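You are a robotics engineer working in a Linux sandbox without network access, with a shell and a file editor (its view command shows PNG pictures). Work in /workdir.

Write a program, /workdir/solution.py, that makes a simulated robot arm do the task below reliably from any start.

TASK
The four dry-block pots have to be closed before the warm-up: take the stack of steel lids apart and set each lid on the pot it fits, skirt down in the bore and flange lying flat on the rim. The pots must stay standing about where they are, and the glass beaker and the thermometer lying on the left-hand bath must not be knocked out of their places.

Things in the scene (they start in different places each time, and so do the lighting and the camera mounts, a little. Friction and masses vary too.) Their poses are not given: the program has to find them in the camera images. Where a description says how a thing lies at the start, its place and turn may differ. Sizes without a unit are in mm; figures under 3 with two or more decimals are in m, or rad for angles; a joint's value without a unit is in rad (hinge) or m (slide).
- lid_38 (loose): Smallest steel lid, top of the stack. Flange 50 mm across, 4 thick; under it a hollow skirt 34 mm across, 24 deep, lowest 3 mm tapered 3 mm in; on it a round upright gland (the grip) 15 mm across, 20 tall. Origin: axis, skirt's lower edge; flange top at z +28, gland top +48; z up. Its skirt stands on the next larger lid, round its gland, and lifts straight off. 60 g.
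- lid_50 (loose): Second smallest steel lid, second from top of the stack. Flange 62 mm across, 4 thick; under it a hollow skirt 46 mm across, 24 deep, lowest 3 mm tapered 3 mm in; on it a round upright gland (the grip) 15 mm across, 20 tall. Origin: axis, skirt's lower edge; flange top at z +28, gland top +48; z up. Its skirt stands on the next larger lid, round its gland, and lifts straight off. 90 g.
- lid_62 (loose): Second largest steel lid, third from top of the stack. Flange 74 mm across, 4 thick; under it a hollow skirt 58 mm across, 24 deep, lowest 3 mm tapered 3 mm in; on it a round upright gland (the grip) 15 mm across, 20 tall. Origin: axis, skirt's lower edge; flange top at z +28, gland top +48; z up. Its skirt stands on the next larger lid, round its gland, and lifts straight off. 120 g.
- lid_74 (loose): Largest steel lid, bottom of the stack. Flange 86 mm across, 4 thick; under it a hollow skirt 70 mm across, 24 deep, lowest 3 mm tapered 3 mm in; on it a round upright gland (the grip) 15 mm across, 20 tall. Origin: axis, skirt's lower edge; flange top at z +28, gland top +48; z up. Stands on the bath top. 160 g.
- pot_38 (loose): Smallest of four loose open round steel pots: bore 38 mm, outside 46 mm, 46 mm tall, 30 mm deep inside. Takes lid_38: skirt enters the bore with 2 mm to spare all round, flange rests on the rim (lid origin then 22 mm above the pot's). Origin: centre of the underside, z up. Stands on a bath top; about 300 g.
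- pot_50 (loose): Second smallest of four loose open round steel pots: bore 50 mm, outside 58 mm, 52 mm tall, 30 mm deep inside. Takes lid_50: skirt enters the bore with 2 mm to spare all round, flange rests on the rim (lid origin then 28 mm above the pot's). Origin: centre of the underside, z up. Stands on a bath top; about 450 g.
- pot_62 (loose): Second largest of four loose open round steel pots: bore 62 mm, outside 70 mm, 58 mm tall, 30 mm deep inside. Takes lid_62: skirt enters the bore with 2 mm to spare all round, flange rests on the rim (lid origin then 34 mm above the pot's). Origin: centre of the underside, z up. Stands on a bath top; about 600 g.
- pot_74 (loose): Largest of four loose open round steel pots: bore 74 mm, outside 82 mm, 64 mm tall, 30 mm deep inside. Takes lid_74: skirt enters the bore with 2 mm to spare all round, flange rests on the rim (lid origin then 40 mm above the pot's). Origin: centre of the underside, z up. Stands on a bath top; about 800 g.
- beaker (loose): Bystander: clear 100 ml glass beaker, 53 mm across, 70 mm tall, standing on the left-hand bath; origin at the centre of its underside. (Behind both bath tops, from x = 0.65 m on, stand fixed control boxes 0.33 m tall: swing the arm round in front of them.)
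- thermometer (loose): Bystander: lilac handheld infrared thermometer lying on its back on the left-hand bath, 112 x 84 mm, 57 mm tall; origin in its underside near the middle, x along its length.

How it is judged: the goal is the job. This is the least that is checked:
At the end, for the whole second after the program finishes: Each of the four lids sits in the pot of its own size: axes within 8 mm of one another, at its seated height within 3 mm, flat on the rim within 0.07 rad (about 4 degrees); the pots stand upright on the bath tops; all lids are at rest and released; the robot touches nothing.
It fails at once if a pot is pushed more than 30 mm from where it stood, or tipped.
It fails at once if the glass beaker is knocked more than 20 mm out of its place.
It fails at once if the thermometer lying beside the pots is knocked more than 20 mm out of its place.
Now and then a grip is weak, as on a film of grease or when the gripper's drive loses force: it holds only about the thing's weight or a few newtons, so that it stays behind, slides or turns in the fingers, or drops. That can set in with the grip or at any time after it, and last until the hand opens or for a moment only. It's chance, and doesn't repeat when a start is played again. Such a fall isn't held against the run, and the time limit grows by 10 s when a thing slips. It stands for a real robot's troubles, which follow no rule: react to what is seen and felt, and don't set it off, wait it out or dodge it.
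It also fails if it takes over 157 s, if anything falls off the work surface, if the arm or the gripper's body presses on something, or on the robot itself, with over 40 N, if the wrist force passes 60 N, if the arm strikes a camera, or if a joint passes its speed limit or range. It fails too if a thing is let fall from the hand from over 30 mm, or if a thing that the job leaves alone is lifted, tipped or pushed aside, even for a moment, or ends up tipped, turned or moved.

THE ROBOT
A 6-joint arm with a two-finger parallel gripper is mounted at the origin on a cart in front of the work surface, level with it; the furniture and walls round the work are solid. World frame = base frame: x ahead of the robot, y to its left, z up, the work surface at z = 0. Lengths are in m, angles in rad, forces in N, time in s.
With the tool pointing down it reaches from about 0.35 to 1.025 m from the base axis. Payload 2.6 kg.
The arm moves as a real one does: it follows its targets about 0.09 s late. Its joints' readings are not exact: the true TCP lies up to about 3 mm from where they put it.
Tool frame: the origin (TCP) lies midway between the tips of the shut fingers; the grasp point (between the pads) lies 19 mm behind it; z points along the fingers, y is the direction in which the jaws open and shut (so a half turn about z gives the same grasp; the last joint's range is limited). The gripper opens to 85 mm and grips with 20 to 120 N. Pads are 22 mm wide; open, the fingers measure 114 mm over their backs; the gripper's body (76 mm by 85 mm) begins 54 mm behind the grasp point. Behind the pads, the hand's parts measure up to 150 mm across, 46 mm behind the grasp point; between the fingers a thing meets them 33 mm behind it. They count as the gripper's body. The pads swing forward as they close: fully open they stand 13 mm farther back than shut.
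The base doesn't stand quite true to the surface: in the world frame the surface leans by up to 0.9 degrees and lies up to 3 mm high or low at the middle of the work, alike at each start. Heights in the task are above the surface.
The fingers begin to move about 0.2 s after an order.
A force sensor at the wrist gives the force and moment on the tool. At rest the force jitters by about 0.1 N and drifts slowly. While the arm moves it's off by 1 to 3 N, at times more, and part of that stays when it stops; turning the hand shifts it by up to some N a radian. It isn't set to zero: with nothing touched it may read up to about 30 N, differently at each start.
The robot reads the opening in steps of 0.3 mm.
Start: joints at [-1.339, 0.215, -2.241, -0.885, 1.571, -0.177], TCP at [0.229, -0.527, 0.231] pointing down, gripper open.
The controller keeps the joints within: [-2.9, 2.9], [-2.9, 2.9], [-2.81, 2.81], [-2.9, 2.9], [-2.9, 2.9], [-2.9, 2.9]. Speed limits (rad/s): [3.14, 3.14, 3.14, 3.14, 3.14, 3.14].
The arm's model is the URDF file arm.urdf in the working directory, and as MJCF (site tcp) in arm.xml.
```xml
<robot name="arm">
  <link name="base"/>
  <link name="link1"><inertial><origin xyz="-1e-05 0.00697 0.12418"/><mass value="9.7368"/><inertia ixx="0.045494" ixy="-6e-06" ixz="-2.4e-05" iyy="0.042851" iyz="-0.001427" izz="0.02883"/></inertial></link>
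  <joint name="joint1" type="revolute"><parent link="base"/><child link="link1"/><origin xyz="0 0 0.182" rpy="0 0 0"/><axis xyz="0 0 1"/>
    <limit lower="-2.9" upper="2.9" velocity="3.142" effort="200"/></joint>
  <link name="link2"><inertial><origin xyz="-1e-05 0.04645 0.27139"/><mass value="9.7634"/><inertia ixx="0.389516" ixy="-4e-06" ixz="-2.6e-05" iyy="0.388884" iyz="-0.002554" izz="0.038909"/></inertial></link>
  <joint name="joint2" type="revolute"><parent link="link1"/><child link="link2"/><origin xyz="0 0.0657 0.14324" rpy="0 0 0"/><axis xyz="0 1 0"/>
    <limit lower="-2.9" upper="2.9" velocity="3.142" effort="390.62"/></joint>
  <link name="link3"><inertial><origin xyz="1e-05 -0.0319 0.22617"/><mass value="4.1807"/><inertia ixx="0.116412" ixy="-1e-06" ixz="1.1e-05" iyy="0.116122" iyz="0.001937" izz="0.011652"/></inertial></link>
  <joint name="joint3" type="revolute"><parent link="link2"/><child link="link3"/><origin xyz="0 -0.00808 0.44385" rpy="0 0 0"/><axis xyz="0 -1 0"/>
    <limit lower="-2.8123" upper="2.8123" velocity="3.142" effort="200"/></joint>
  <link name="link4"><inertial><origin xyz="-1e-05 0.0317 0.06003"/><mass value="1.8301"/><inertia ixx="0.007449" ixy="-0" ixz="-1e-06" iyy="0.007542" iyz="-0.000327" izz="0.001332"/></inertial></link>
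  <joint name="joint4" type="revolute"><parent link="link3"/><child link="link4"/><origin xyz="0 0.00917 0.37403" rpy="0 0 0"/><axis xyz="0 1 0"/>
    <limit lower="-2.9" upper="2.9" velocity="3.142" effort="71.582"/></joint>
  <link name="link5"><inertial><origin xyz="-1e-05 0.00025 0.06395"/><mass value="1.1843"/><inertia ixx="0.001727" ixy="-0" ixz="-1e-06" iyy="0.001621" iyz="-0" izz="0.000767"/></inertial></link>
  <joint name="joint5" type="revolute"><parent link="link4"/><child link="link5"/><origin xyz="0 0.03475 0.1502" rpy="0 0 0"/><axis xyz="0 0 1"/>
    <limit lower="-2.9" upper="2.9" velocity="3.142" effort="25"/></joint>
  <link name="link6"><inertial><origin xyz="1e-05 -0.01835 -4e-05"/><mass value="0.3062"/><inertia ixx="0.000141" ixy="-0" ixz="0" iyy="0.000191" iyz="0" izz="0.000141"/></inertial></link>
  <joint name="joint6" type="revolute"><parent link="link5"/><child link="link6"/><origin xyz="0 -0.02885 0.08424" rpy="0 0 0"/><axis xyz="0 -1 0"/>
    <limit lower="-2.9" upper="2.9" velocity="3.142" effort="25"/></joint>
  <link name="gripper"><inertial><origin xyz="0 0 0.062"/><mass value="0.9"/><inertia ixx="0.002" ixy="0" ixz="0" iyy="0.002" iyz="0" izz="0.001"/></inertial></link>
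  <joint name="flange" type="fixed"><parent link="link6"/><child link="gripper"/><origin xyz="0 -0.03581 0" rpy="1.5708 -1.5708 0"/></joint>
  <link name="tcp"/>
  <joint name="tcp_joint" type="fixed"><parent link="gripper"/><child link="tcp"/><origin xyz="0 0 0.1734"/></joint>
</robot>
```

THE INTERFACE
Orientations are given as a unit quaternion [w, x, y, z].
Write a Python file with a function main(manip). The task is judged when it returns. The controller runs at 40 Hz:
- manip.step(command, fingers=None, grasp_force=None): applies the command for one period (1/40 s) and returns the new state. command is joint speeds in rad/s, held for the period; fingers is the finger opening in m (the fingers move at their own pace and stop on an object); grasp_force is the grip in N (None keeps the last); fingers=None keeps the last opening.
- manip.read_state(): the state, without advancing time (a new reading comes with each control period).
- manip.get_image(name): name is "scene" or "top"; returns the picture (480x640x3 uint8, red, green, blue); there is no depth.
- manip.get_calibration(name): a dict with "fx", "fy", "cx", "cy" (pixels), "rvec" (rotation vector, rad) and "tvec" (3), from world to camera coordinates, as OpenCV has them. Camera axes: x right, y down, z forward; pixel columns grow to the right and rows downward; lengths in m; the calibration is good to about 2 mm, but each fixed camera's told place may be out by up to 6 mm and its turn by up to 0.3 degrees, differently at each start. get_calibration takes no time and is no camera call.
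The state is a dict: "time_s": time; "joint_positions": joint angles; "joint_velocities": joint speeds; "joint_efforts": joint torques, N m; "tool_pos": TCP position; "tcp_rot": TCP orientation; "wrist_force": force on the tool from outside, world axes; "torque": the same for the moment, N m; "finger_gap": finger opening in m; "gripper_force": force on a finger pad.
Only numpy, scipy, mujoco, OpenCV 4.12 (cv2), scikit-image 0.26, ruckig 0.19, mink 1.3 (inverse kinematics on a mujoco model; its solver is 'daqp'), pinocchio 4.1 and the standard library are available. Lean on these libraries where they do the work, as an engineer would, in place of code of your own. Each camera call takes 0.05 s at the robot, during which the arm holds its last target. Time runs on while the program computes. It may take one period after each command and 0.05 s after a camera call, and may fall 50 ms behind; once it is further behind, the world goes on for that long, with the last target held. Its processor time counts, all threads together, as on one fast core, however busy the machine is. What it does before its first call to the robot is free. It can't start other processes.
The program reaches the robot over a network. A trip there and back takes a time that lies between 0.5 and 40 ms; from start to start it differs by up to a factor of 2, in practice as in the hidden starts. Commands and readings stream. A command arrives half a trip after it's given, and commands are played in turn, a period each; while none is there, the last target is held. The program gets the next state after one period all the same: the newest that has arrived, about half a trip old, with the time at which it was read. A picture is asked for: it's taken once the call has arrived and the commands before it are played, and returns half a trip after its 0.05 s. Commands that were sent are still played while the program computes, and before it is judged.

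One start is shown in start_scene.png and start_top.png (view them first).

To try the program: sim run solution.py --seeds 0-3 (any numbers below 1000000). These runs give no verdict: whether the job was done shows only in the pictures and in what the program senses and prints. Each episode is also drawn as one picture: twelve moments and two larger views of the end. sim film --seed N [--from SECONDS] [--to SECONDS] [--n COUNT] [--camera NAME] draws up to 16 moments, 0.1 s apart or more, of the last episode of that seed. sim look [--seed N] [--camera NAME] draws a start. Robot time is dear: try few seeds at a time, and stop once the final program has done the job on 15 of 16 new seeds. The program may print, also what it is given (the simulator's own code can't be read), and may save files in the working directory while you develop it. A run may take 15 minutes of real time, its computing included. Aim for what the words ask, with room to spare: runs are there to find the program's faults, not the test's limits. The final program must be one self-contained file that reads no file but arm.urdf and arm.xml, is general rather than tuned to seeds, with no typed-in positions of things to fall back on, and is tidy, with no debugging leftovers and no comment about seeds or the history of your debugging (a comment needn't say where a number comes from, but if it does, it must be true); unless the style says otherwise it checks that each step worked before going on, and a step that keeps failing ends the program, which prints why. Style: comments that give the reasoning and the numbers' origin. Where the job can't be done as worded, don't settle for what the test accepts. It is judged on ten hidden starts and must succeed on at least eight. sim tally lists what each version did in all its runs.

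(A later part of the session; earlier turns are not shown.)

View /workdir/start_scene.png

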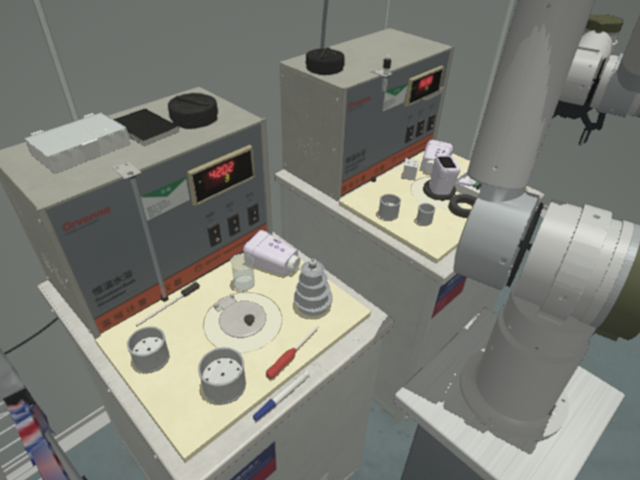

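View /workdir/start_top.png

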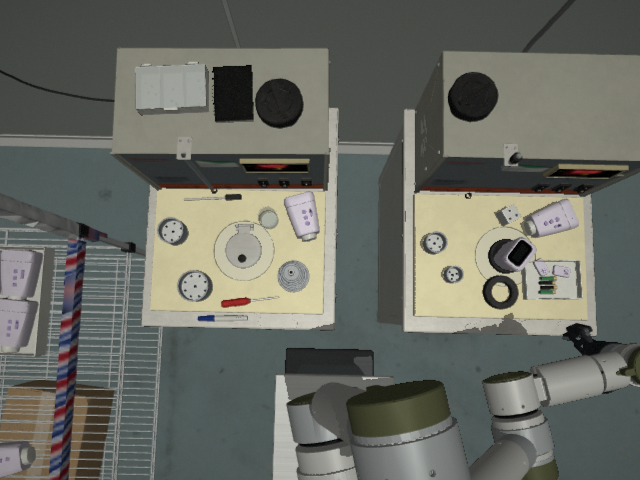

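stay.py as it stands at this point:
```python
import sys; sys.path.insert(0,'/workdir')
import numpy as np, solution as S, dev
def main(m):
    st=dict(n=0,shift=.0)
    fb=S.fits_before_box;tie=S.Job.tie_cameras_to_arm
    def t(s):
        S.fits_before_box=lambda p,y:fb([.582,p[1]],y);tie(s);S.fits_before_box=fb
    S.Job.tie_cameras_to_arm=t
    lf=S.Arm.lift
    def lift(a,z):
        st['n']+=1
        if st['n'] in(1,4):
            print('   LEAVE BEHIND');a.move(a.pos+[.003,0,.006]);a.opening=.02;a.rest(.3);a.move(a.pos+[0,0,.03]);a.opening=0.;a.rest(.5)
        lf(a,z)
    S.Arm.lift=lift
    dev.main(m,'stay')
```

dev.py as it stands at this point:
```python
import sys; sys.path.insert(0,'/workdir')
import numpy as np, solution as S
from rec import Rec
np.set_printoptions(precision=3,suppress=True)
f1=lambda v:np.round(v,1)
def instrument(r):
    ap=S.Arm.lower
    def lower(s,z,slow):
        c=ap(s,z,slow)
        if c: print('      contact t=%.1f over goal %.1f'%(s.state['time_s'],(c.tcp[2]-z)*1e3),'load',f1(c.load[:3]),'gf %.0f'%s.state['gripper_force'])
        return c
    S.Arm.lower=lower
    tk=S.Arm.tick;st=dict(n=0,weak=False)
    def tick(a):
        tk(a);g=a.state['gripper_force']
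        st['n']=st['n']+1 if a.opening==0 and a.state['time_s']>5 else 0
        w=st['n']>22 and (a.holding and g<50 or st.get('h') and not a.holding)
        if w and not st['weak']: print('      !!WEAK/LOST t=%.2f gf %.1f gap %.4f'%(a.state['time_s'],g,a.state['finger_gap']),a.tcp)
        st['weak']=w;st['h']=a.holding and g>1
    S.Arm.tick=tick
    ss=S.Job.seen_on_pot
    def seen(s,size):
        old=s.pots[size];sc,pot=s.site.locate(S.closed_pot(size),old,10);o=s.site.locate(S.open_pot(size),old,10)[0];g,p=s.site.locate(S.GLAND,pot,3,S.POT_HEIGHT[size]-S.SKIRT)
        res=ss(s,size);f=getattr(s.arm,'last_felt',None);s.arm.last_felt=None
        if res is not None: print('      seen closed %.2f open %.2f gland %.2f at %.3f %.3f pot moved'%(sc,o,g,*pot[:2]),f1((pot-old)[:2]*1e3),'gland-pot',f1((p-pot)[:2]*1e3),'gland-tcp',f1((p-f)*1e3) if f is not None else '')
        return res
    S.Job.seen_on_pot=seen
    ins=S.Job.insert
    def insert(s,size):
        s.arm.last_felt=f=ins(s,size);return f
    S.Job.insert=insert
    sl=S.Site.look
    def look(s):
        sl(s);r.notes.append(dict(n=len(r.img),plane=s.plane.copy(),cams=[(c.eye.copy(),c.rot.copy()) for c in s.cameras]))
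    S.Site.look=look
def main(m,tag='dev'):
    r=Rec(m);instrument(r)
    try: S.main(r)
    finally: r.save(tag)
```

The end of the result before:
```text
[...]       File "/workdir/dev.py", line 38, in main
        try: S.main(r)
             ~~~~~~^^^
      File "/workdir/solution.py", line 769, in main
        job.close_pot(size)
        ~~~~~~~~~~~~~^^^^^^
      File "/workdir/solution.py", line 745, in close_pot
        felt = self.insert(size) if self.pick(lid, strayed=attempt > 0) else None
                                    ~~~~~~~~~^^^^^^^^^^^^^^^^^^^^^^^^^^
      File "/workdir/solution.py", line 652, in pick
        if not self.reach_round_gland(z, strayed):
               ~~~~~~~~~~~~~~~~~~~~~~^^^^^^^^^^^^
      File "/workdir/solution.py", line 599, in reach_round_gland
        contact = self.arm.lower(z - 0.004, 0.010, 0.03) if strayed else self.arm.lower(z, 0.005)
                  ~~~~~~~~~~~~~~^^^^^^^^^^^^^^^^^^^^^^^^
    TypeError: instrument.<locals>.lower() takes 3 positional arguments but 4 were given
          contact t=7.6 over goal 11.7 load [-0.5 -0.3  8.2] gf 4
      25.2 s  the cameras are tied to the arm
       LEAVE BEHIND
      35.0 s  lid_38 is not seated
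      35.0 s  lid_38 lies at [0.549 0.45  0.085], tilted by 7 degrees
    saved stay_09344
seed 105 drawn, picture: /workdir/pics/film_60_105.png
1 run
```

```bash
cd /workdir; sed -i 's/def lower(s,z,slow):/def lower(s,z,*slow):/; s/c=ap(s,z,slow)/c=ap(s,z,*slow)/' dev.py; sim run stay.py --seeds 105
```

```bash
cd /workdir; wc solution.py; awk 'length>100' solution.py; sed -n '1,/^class Job/p' solution.py
```

```text
seed 105: ran (123.57 s, 6.09 s of it while the program computed)
  peaks (forces smoothed over 0.04 s; joint_speed as a share of its limit): {'wrist_N': 11.49, 'joint_speed': 0.75}
  printed:
          contact t=8.5 over goal 11.7 load [-0.7 -0.2  7.9] gf 4
      26.1 s  the cameras are tied to the arm
       LEAVE BEHIND
      35.9 s  lid_38 is not seated
      35.9 s  lid_38 lies at [0.549 0.45  0.085], tilted by 7 degrees
          contact t=42.9 over goal 1.3 load [-0.8 -0.6  5.8] gf 3
          contact t=50.9 over goal 7.0 load [-2.2  0.  10.3] gf 59
          seen closed 0.66 open 0.41 gland 0.60 at 0.560 0.110 pot moved [1.6 0.3] gland-pot [-0.8 -0. ] gland-tcp [-0.8 -0.   0.1]
      54.6 s  lid_38 is seated
          contact t=69.0 over goal 2.3 load [-2.1  2.  11.9] gf 59
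          seen closed 0.68 open 0.48 gland 0.70 at 0.450 -0.310 pot moved [0.6 0.3] gland-pot [0.2 0.7] gland-tcp [-0.5  2.1  4.7]
      72.0 s  lid_50 is seated
       LEAVE BEHIND
      82.3 s  lid_62 is not seated
      82.3 s  lid_62 lies at [0.548 0.452 0.028], tilted by 2 degrees
          contact t=91.5 over goal 3.0 load [-1.5 -0.8  8. ] gf 2
          !!WEAK/LOST t=92.38 gf 49.0 gap 0.0127 [0.548 0.455 0.063]
      92.4 s  the grip is weak; gripping anew
          contact t=100.3 over goal 7.7 load [-2.7 -1.8 12.4] gf 59
          seen closed 0.71 open 0.45 gland 0.69 at 0.448 0.408 pot moved [0.8 0.4] gland-pot [-0.4 -0.4] gland-tcp [-0.1 -0.6 -0.7]
     104.3 s  lid_62 is seated
          contact t=118.8 over goal 7.2 load [-2.   1.4 11. ] gf 59
          seen closed 0.70 open 0.45 gland 0.68 at 0.569 -0.273 pot moved [ 1.3 -0. ] gland-pot [-0.2  0.7] gland-tcp [ 0.3  1.1 -0.2]
     122.0 s  lid_74 is seated
     122.0 s  all four pots are closed
    saved stay_09344
seed 105 drawn, picture: /workdir/pics/film_61_105.png
1 run
```

```text
  772  4628 36716 solution.py
        return max((self.correlate(shape._replace(floor=f), pos, reach, axis, zoom) for f in floors),
                + [(camera.project(points[i]) - pixel) / e for i, camera, pixel, e in self.sightings]
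"""Take the stack of steel lids apart and seat each lid in the pot of its size.

A lid goes in when its axis is within 5 mm of the pot's (2 mm clearance, 3 mm
taper), but the cameras' told poses can put a thing 10 mm out. So:

1. The pots and the stack are found by matching drawings of them to both pictures.
2. The cameras are tied to the arm. The hand feels the height of the top lid's
   gland and centres it with crossed grips; the top camera then sees it at a
   place that the arm knows. Every seated lid adds another such point.
3. Each lid is gripped by its gland, carried over everything, and lowered until
   the wrist feels contact. The depth tells whether that is the seat or the rim.
4. The arm moves aside and looks. A lid that stayed behind, fell or is not in
   its seat is found again and picked up from where it lies.

Units are m, rad, N and s; a size is a pot's bore in mm. Sizes and limits come
from the task's description unless a comment says otherwise.
"""
import itertools
from collections import namedtuple

import cv2
import mujoco
import numpy as np
from scipy.optimize import least_squares
from scipy.spatial.transform import Rotation

cv2.setNumThreads(1)  # All threads' time is counted, so more threads gain nothing.

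UP = np.array([0.0, 0.0, 1.0])
SIZES = (38, 50, 62, 74)  # From the top of the stack down.
POT_HEIGHT = {38: 0.046, 50: 0.052, 62: 0.058, 74: 0.064}
POT_DEPTH = 0.030
SKIRT, FLANGE_TOP, GLAND_TOP = 0.024, 0.028, 0.048  # Above a lid's origin.
GLAND_RADIUS = 0.0075
BOX_X = 0.65  # Front of the control boxes.
ATTEMPTS = 4  # Per step, before the program gives up.

Pose = namedtuple("Pose", "pos axis")  # Of a lid: its origin and the way its gland points.


class Failure(Exception):
    """The job cannot go on; the message says why."""


def unit(v):
    return v / np.linalg.norm(v)


def tilt_of(axis):
    """The rotation vector that takes UP to this axis."""
    normal = np.array([-axis[1], axis[0], 0.0])
    return normal * np.arccos(np.clip(axis[2], -1, 1)) / max(np.linalg.norm(normal), 1e-9)


def turn(rotvec):
    return cv2.Rodrigues(np.array(rotvec, float))[0]


# ------------------------------------------------------------------ Vision

# Grey levels for the drawings, judged from the pictures. The match uses the
# direction of edges, so their order matters far more than their values.
HOLE, WALL, SHADOW, EDGE, FACE, PALE, BATH = 20, 85, 105, 125, 160, 200, 215
BRIGHTNESS = (0.8, 1.0, -0.8)  # Weights of red, green and blue.
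RING = np.array([[np.cos(a), np.sin(a), 0.0] for a in np.arange(40) * np.pi / 20])

Drum = namedtuple("Drum", "radius bottom top side_shade top_shade")
# Coaxial drums from the bottom up; the height on the axis of the point whose pixel
# a match reports; the radius of an open bore; the shade of what lies behind.
Shape = namedtuple("Shape", "drums mark bore ground floor", defaults=(None, BATH, PALE))


def lid_drums(size, z=0.0):
    r = size / 2000
    return [Drum(r - 0.002, z + 0.002, z + SKIRT, WALL, WALL),
            Drum(r + 0.006, z + SKIRT, z + FLANGE_TOP, EDGE, FACE),
            Drum(GLAND_RADIUS, z + FLANGE_TOP, z + GLAND_TOP, WALL, PALE),
            # The pictures show a dark hole about 6 mm across in the gland's top.
            Drum(0.003, z + GLAND_TOP, z + GLAND_TOP, HOLE, HOLE)]


def open_pot(size):
    r, h = size / 2000, POT_HEIGHT[size]
    return Shape([Drum(r + 0.004, 0.0, h, WALL, FACE)], h - POT_DEPTH / 2, bore=r)


def closed_pot(size):
    h = POT_HEIGHT[size]
    return Shape(open_pot(size).drums + lid_drums(size, h - SKIRT)[1:], h)


def stack_level(size):
    """Height of a lid's origin in the stack."""
    return FLANGE_TOP * sum(other > size for other in SIZES)


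STACK = Shape([d for s in SIZES[::-1] for d in lid_drums(s, stack_level(s))], 0.080)
GLAND = Shape(lid_drums(SIZES[0])[2:], GLAND_TOP, ground=FACE)


def slopes(image):
    return (cv2.Sobel(image, cv2.CV_32F, 1, 0, scale=1 / 8),
            cv2.Sobel(image, cv2.CV_32F, 0, 1, scale=1 / 8))


class Camera:
    """A pinhole camera whose told pose can be corrected."""

    def __init__(self, told):
        self.focal = np.array([told["fx"], told["fy"]])
        self.centre = np.array([told["cx"], told["cy"]])
        self.told_rot = turn(told["rvec"])
        self.told_eye = -self.told_rot.T @ np.ravel(told["tvec"])
        self.correct(np.zeros(3), np.zeros(3))

    def correct(self, shift, rotvec):
        self.eye = self.told_eye + shift
        self.rot = self.told_rot @ turn(rotvec)

    def project(self, points):
        q = (points - self.eye) @ self.rot.T
        return self.focal * q[..., :2] / q[..., 2:] + self.centre

    def at_height(self, pixel, z):
        """The point at height z that is seen at this pixel."""
        ray = np.append((pixel - self.centre) / self.focal, 1.0) @ self.rot
        return self.eye + ray * (z - self.eye[2]) / ray[2]


class Picture:
    """A camera picture, prepared for matching drawn shapes to it."""

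    def __init__(self, camera, rgb):
        self.camera, self.rgb = camera, np.float32(rgb)
        # Yellow counts as bright, which sets steel off from the bath tops even in
        # shadow. The square root lifts dark edges, and the soft normalisation lets
        # faint and strong edges count nearly alike, whatever the lighting.
        grey = 16 * np.sqrt(np.maximum(self.rgb @ np.float32(BRIGHTNESS), 0))
        self.edges = {}
        for zoom in (1, 2):
            gx, gy = slopes(cv2.resize(grey, None, fx=zoom, fy=zoom, interpolation=cv2.INTER_CUBIC))
            size = cv2.magnitude(gx, gy) + 6 / zoom
            self.edges[zoom] = (gx / size, gy / size)

    def draw(self, shape, pos, axis, zoom):
        """The shape as this camera would see it: (top left pixel, patch)."""
        ring = RING @ turn(tilt_of(axis)).T

        def circle(radius, z):
            return self.camera.project(pos + z * axis + radius * ring)

        ends = [(circle(d.radius, d.bottom), circle(d.radius, d.top)) for d in shape.drums]
        outline = np.reshape(ends, (-1, 2))
        corner = np.floor(outline.min(0)).astype(int) - 3
        width, height = np.ceil(outline.max(0)).astype(int) + 4 - corner
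        fine = 4 * zoom
        canvas = np.full((height * fine, width * fine), shape.ground, np.uint8)

        def fill(pixels, shade):
            points = np.rint(((pixels - corner + 0.5) * fine - 0.5) * 16).astype(np.int32)
            cv2.fillConvexPoly(canvas, cv2.convexHull(points), shade, shift=4)

        for (low, high), drum in zip(ends, shape.drums):
            fill(np.vstack([low, high]), drum.side_shade)
            fill(high, drum.top_shade)
        if shape.bore:
            rim = shape.drums[0].top
            mouth, floor = circle(shape.bore, rim), circle(shape.bore, rim - POT_DEPTH)
            fill(mouth, WALL)
            area, seen = cv2.intersectConvexConvex(np.float32(mouth), np.float32(floor))
            if area > 0:
                fill(seen[:, 0], shape.floor)
                hole = circle(0.0025, rim - POT_DEPTH)  # Seen in the middle of each floor.
                if cv2.pointPolygonTest(seen, tuple(hole.mean(0)), False) > 0:
                    fill(hole, HOLE)
        patch = cv2.resize(canvas, (width * zoom, height * zoom), interpolation=cv2.INTER_AREA)
        return corner, cv2.GaussianBlur(np.float32(patch), (0, 0), 0.5 * zoom)

    def match(self, shape, pos, reach, axis=UP, zoom=2):
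        """Best fit within `reach` pixels of pos: (score up to 1, pixel of the mark)."""
        # In a low light a pot's floor is in shadow, and darker than its rim.
        floors = (PALE, SHADOW) if shape.bore else (PALE,)
        return max((self.correlate(shape._replace(floor=f), pos, reach, axis, zoom) for f in floors),
                   key=lambda found: found[0])

    def correlate(self, shape, pos, reach, axis, zoom):
        corner, patch = self.draw(shape, pos, axis, zoom)
        expected = self.camera.project(pos + shape.mark * axis)
        left, upper = (corner - reach) * zoom
        lower, right = np.add(patch.shape, (upper, left)) + 2 * reach * zoom
        rows, columns = self.edges[zoom][0].shape
        if min(left, upper) < 0 or right > columns or lower > rows:
            return 0.0, expected
        drawn = slopes(patch)
        score = sum(cv2.matchTemplate(seen[upper:lower, left:right], part, cv2.TM_CCORR)
                    for seen, part in zip(self.edges[zoom], drawn)) / cv2.magnitude(*drawn).sum()
        column, row = np.add(cv2.minMaxLoc(score[1:-1, 1:-1])[3], 1)

        def vertex(a, b, c):
            return np.clip(0.5 * (a - c) / min(a - 2 * b + c, -1e-9), -1, 1)

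        shift = np.array([column + vertex(*score[row, column - 1:column + 2]),
                          row + vertex(*score[row - 1:row + 2, column])])
        return float(score[row, column]), expected + shift / zoom - reach


class Site:
    """What the cameras know: their corrected poses, the surface and the latest pictures."""

    # On trial pictures a pot or gland in view scored 0.42 to 0.76. Under FAINT the
    # thing is not there; over CLEAR the match is good enough to measure with.
    FAINT, CLEAR = 0.3, 0.4

    def __init__(self, manip):
        self.manip = manip
        self.cameras = [Camera(manip.get_calibration(name)) for name in ("top", "scene")]
        self.plane = np.zeros(3)
        self.points = []     # First guesses at the landmarks' places.
        self.sightings = []  # (landmark, camera, pixel, its error)
        self.heights = []    # (landmark, height above the surface)
        self.touches = []    # (landmark, place according to the arm, its error)
        self.look()

    def look(self):
        self.top, self.scene = (Picture(camera, self.manip.get_image(name))
                                for camera, name in zip(self.cameras, ("top", "scene")))

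    def surface(self, pos):
        """Height of the surface; the plane is referred to the middle of the work."""
        return self.plane @ [1.0, pos[0] - 0.48, pos[1]]

    def locate(self, shape, near, reach, level=0.0):
        """Score and origin of an upright shape that stands `level` above the surface."""
        pos = np.append(near[:2], self.surface(near) + level)
        score, pixel = self.top.match(shape, pos, reach)
        mark = self.top.camera.at_height(pixel, pos[2] + shape.mark)
        return score, mark - shape.mark * UP

    def search(self, shape, taken, scene_reach):
        """The best place for a shape on the surface, away from the places taken."""
        rough = []
        # Tiles of 70 mm (26 pixels), over which the perspective hardly changes.
        for x, y in itertools.product(np.arange(0.33, BOX_X, 0.07), np.arange(-0.7, 0.7, 0.07)):
            score, pixel = self.top.match(shape, np.array([x, y, 0.0]), 16, zoom=1)
            pos = self.top.camera.at_height(pixel, shape.mark)
            if all(np.linalg.norm((pos - other)[:2]) > 0.045 for other in taken):
                rough.append((score, pos))
        fine = []
        for _, near in sorted(rough, key=lambda r: -r[0])[:16]:
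            score, pos = self.locate(shape, near, 3)
            # The scene camera counts for less: one thing may hide another from it.
            total = score + 0.5 * self.scene.match(shape, pos, scene_reach)[0]
            if shape is STACK:
                total += self.locate(GLAND, pos, 3, stack_level(SIZES[0]))[0]
            fine.append((total, score, pos))
        return max(fine, key=lambda f: f[0])[1:]

    def survey(self):
        """Find the four pots and the stack: ({size: origin}, origin)."""
        pots = {}
        for size in SIZES[::-1]:
            shape = open_pot(size)
            score, pots[size] = self.search(shape, pots.values(), 10)
            if score < self.FAINT:
                raise Failure(f"pot_{size} is not in view (best match {score:.2f})")
            self.add_landmark(shape, pots[size], 0.0, scene_reach=10)
        # The pots bring the two cameras into line, which narrows the search for
        # the stack, whose edges are fainter.
        self.adjust()
        pots = {size: self.locate(open_pot(size), pots[size], 6)[1] for size in SIZES}
        _, stack = self.search(STACK, pots.values(), 3)
        return pots, stack

    def add_landmark(self, shape, pos, level, scene_reach=0, touched=None):
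        """Note where a shape is seen and, as (origin, error), where the arm had it."""
        index = len(self.points)
        self.points.append(pos + shape.mark * UP)
        self.heights.append((index, level + shape.mark))
        self.sightings.append((index, self.top.camera, self.top.match(shape, pos, 3)[1], 0.2))
        if scene_reach:
            score, pixel = self.scene.match(shape, pos, scene_reach)
            if score > self.CLEAR:  # Otherwise something hides it.
                self.sightings.append((index, self.scene.camera, pixel, 0.25))
        if touched:
            self.touches.append((index, touched[0] + shape.mark * UP, touched[1]))

    def adjust(self):
        """Fit the cameras' poses, the surface and the landmarks to all that is noted."""
        # The expected errors are about half the limits given for the cameras
        # (6 mm, 0.3 degrees) and for the surface (3 mm, 0.9 degrees).
        spread = np.array(2 * (3 * [0.003] + 3 * [0.0025]) + [0.002, 0.008, 0.008])

        def misfit(x):
            errors = x[:15] * spread
            for camera, error in zip(self.cameras, errors[:12].reshape(2, 2, 3)):
                camera.correct(*error)
            self.plane = errors[12:]
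            points = self.points + 0.005 * x[15:].reshape(-1, 3)
            return np.concatenate(
                [x[:15], [(points[i, 2] - self.surface(points[i]) - h) / 0.0004
                          for i, h in self.heights]]
                + [(camera.project(points[i]) - pixel) / e for i, camera, pixel, e in self.sightings]
                + [(points[i] - place) / e for i, place, e in self.touches])

        start = np.zeros(15 + 3 * len(self.points))
        misfit(least_squares(misfit, start, loss="soft_l1", f_scale=2.0, ftol=1e-4).x)

    def find_lid(self, size, before, last, columns):
        """The pose of a lid that shows its gland, or None.

        It lies at its `last` pose still, or where the top picture has changed since
        `before`; its flange cannot be inside one of the `columns` (foot, radius,
        height) that other things fill.
        """
        camera = self.top.camera
        # The pictures' noise is about one grey level.
        changed = np.uint8(np.abs(cv2.blur(self.top.rgb - before.rgb, (3, 3))).max(axis=2) > 8)
        changed = cv2.morphologyEx(changed, cv2.MORPH_CLOSE, np.ones((5, 5), np.uint8))
        last_flange = last.pos + FLANGE_TOP * last.axis
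        windows = [(camera.project(last_flange), 6)]
        for left, upper, width, height, area in cv2.connectedComponentsWithStats(changed)[2][1:]:
            centre = np.array([left + width / 2, upper + height / 2])
            x, y, _ = camera.at_height(centre, 0.03)
            if area > 80 and 0.27 < x < BOX_X + 0.03 and abs(y) < 0.7:  # lid_38 covers 270 pixels.
                windows.append((centre, min(max(width, height) // 2 + 2, 40)))

        def plausible(lid):
            flange = lid.pos + FLANGE_TOP * lid.axis
            column, row = np.rint(camera.project(flange)).astype(int)
            new = changed[row - 6:row + 7, column - 6:column + 7].mean() > 0.5
            buried = any(np.linalg.norm((flange - foot)[:2]) < radius
                         and flange[2] < foot[2] + height for foot, radius, height in columns)
            return (new or np.linalg.norm(flange - last_flange) < 0.015) and not buried

        shapes = [Shape(lid_drums(size), FLANGE_TOP, ground=shade) for shade in (BATH, FACE)]
        axes = [turn([tilt * np.cos(a), tilt * np.sin(a), 0]) @ UP
                for tilt, count in ((0, 1), (0.3, 6), (0.6, 8))
                for a in np.arange(count) * 2 * np.pi / count]
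        found = []
        for centre, reach in windows:
            rough = []
            for shape, axis in itertools.product(shapes, axes):
                pos = camera.at_height(centre, 0.05) - FLANGE_TOP * axis
                rough.append((*self.top.match(shape, pos, reach, axis, zoom=1), shape, axis))
            for _, pixel, shape, axis in sorted(rough, key=lambda r: -r[0])[:3]:
                score, lid = self.fit_lid(shape, pixel, axis)
                gland = self.top.match(GLAND, lid.pos, 2, lid.axis)[0]
                if score > 2 * self.FAINT and gland > self.CLEAR and plausible(lid):
                    found.append((score + gland, lid))
        return max(found, key=lambda f: f[0])[1] if found else None

    def fit_lid(self, shape, pixel, axis):
        """Refine a lid seen at a top pixel against both pictures: (summed score, pose)."""
        camera = self.top.camera

        def fit(pixel, z, axis, reach):
            pos = camera.at_height(pixel, z) - FLANGE_TOP * axis
            top_score, pixel = self.top.match(shape, pos, 2, axis)
            scene_score, seen = self.scene.match(shape._replace(ground=BATH), pos, reach, axis)
            # The scene camera tells how far along the top camera's ray the lid is.
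            a, b = (self.scene.camera.project(camera.at_height(pixel, h)) for h in (z, z + 0.01))
            z += 0.01 * (seen - a) @ (b - a) / ((b - a) @ (b - a))
            return top_score + scene_score, pixel, z, axis

        floor = self.surface(camera.at_height(pixel, 0.0))
        best = max((fit(pixel, floor + z, axis, 3) for z in np.arange(0.028, 0.125, 0.014)),
                   key=lambda f: f[0])
        for step in (0.2, 0.12, 0.07, 0.04):
            _, pixel, z, axis = best
            sideways = RING[::10] @ turn(tilt_of(axis)).T
            best = max((fit(pixel, z, unit(axis + step * s), 2) for s in [0 * UP, *sideways]),
                       key=lambda f: f[0])
        score, pixel, z, axis = best
        return score, Pose(camera.at_height(pixel, z) - FLANGE_TOP * axis, axis)


# ------------------------------------------------------------------ Arm

DT = 1 / 40
START_JOINTS = (-1.339, 0.215, -2.241, -0.885, 1.571, -0.177)
GRIP_FORCE, FULL_GRIP = 60.0, 120.0
CONTACT = 5.0  # Above the 1 to 3 N by which the sensor is off while the arm moves.
CREEP = 0.012  # Contacts measured about 8 N/mm: stopping 0.15 s late adds some 14 N at most.

Contact = namedtuple("Contact", "tcp load")  # The load is force and moment at the wrist.


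class Arm:
    """Cartesian moves of the hand, which points down. At yaw 0 the jaws open along y."""

    def __init__(self, manip):
        self.manip = manip
        self.model = mujoco.MjModel.from_xml_path("arm.xml")
        self.data = mujoco.MjData(self.model)
        self.state = manip.read_state()
        # The speeds are summed onto the controller's target, which begins at the
        # given start joints; the first readings lie a few mm of sag below that.
        self.joints = np.array(START_JOINTS)
        self.pos, rot = self.forward(self.joints)
        self.yaw = np.arctan2(rot[1, 0], rot[0, 0])
        self.opening, self.force = None, GRIP_FORCE
        self.parked = (self.pos.copy(), self.yaw)

    def forward(self, joints):
        self.data.qpos[:] = joints
        mujoco.mj_kinematics(self.model, self.data)
        return self.data.site_xpos[0].copy(), self.data.site_xmat[0].reshape(3, 3).copy()

    def tick(self):
        """Send one period's joint speeds towards the hand's target."""
        want = turn(self.yaw * UP) @ np.diag([1.0, -1.0, -1.0])
        joints, jacobian = self.joints.copy(), np.zeros((6, 6))
        for _ in range(2):
            pos, rot = self.forward(joints)
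            mujoco.mj_comPos(self.model, self.data)
            mujoco.mj_jacSite(self.model, self.data, jacobian[:3], jacobian[3:], 0)
            error = np.append(self.pos - pos, Rotation.from_matrix(want @ rot.T).as_rotvec())
            joints += np.linalg.solve(jacobian, error)
        if np.any(np.abs(joints) > self.model.jnt_range[:, 1] - 0.005):
            raise Failure(f"the hand cannot reach {self.pos.round(3)} within the joints' ranges")
        speeds = (joints - self.joints) / DT
        speeds /= max(1.0, np.abs(speeds).max() / 2.6)  # The limit is 3.14 rad/s.
        self.joints = self.joints + speeds * DT
        was_firm = self.firm
        self.state = self.manip.step(speeds, fingers=self.opening, grasp_force=self.force)
        # A grip that weakens is answered with all the force there is, until the hand opens.
        if self.opening:
            self.force = GRIP_FORCE
        elif was_firm and not self.firm:
            self.force = FULL_GRIP

    @property
    def tcp(self):
        return np.array(self.state["tool_pos"])

    @property
    def wrench(self):
        return np.append(self.state["wrist_force"], self.state["torque"])

    @property
    def holding(self):
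        """The 15 mm gland reads about 12.4 mm when squeezed; empty fingers shut."""
        return 0.008 < self.state["finger_gap"] < 0.020

    @property
    def firm(self):
        return self.holding and self.state["gripper_force"] > 0.7 * GRIP_FORCE

    def rest(self, seconds):
        """Hold still; returns the mean wrench of the last 0.15 s."""
        readings = []
        for _ in range(round(seconds / DT)):
            self.tick()
            readings.append(self.wrench)
        return np.mean(readings[-6:], axis=0)

    def fingers(self, opening):
        self.opening = opening
        self.rest(0.65)  # 0.2 s before they move, then 0.3 s for 45 mm as measured.

    def nearest_yaw(self, yaw, pos):
        """This grasp or its half turn: the nearer one that the last joint can reach."""
        bearing = np.arctan2(pos[1], pos[0])
        options = [y for y in yaw + np.pi * np.arange(-2, 3) if abs(y - bearing) < 2.45]
        return min(options, key=lambda y: abs(y - self.yaw))

    def move(self, pos, yaw=None, speed=0.35):
        """A minimum-jerk move through free space, straight unless the base is in the way."""
        start = np.append(self.pos, self.yaw)
        goal = np.append(pos, self.nearest_yaw(self.yaw if yaw is None else yaw, pos))
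        way = goal - start
        length = np.linalg.norm(way[:3])
        # The elbow meets its limit about 0.35 m from the base: bow outwards past it.
        share = np.linspace(0.05, 0.95, 19)
        line = start[:2] + np.outer(share, way[:2])
        radius = np.linalg.norm(line, axis=1)
        keep_out = min(0.39, np.hypot(*start[:2]), np.hypot(*goal[:2]))
        bow = unit(line[radius.argmin()]) * max(0.0, *((keep_out - radius) / (share - share**2)))
        # A minimum-jerk move peaks at 5.8 length / duration^2, here held to 1 m/s^2.
        duration = max(length / speed, np.sqrt(5.8 * length), 0.85 * abs(way[3]), 0.3)
        free = self.wrench
        for t in np.linspace(0, 1, round(duration / DT) + 1)[1:]:
            s = t**3 * (10 - 15 * t + 6 * t**2)
            now = start + s * way
            now[:2] += bow * (s - s**2)
            self.pos, self.yaw = now[:3], now[3]
            self.tick()
            if np.linalg.norm((self.wrench - free)[:3]) > 20:
                raise Failure(f"the hand ran into something at {self.tcp.round(3)}")

    def lift(self, z):
        """Rise gently to z with a lid, and stop early if the grip gives."""
        speed = 0.0
        while (left := z - self.pos[2]) > 1e-4 and (self.firm or speed > 0):
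            change = 0.5 * DT if self.firm else -1.0 * DT
            speed = np.clip(speed + change, 0.0, min(0.2, np.sqrt(2 * 0.5 * left)))
            self.pos = self.pos + min(speed * DT, left) * UP
            self.tick()

    def lower(self, z, slow, fastest=0.15):
        """Go down to z, creeping over the last `slow` m, and stop at a contact.

        Returns the contact, with its load already eased off, or None. It also
        stops if a lid leaves the fingers. The speed runs into the creep with no
        stop between: sharp stops overshoot, and after a stop the joints' friction
        pulls the hand up to 4 mm off its line for a moment.
        """
        free = self.rest(0.15)
        laden, speed = self.holding, 0.0
        while True:
            left = self.pos[2] - z
            done = left < 1e-6 or (laden and not self.holding)
            if not done:
                speed = min(speed + 0.4 * DT, fastest, CREEP + max(left - slow, 0.0) / 0.25)
                self.pos = self.pos - min(speed * DT, left) * UP
                self.tick()
            load = self.wrench - free
            if done or np.linalg.norm(load[:3]) > CONTACT:
                load, speed = self.rest(0.3) - free, 0.0
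                if np.linalg.norm(load[:3]) > 0.7 * CONTACT:  # It lasts at rest, so it is real.
                    contact = Contact(self.tcp, load)
                    self.ease_off(free)
                    return contact
                if done:
                    return None
            elif np.linalg.norm(load[:3]) < 1.5:
                free += load * DT / 0.4  # Follow the sensor's drift.

    def ease_off(self, free):
        """Rise until the load is gone: fingers that open while pressing drag the pot along."""
        for _ in range(24):
            if (self.wrench - free)[2] < 2.5:
                break
            self.pos = self.pos + 0.0002 * UP
            self.tick()


# ------------------------------------------------------------------ The job

GRASP = FLANGE_TOP + 0.003  # Fingertips above the lid's origin: the pads hold 17 mm of gland.
OPEN = 0.036                # 10 mm each side of the gland, and the hand stays narrow.
# The tallest thing passed is the stack's gland (132 mm) for the empty hand, and for a
# skirt the instrument standing on the right-hand bath (about 115 mm in the pictures).
TRAVEL = 0.170


def fits_before_box(pos, yaw):
    """Whether the hand (150 mm along the jaws, about 40 across there) clears the boxes."""
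    return pos[0] + 0.075 * abs(np.sin(yaw)) + 0.020 * abs(np.cos(yaw)) < BOX_X - 0.010


def yaw_for(pos):
    """Jaws along x, narrow towards the tall neighbours at the sides, unless a box is near."""
    return np.pi / 2 if fits_before_box(pos, np.pi / 2) else 0.0


class Job:
```

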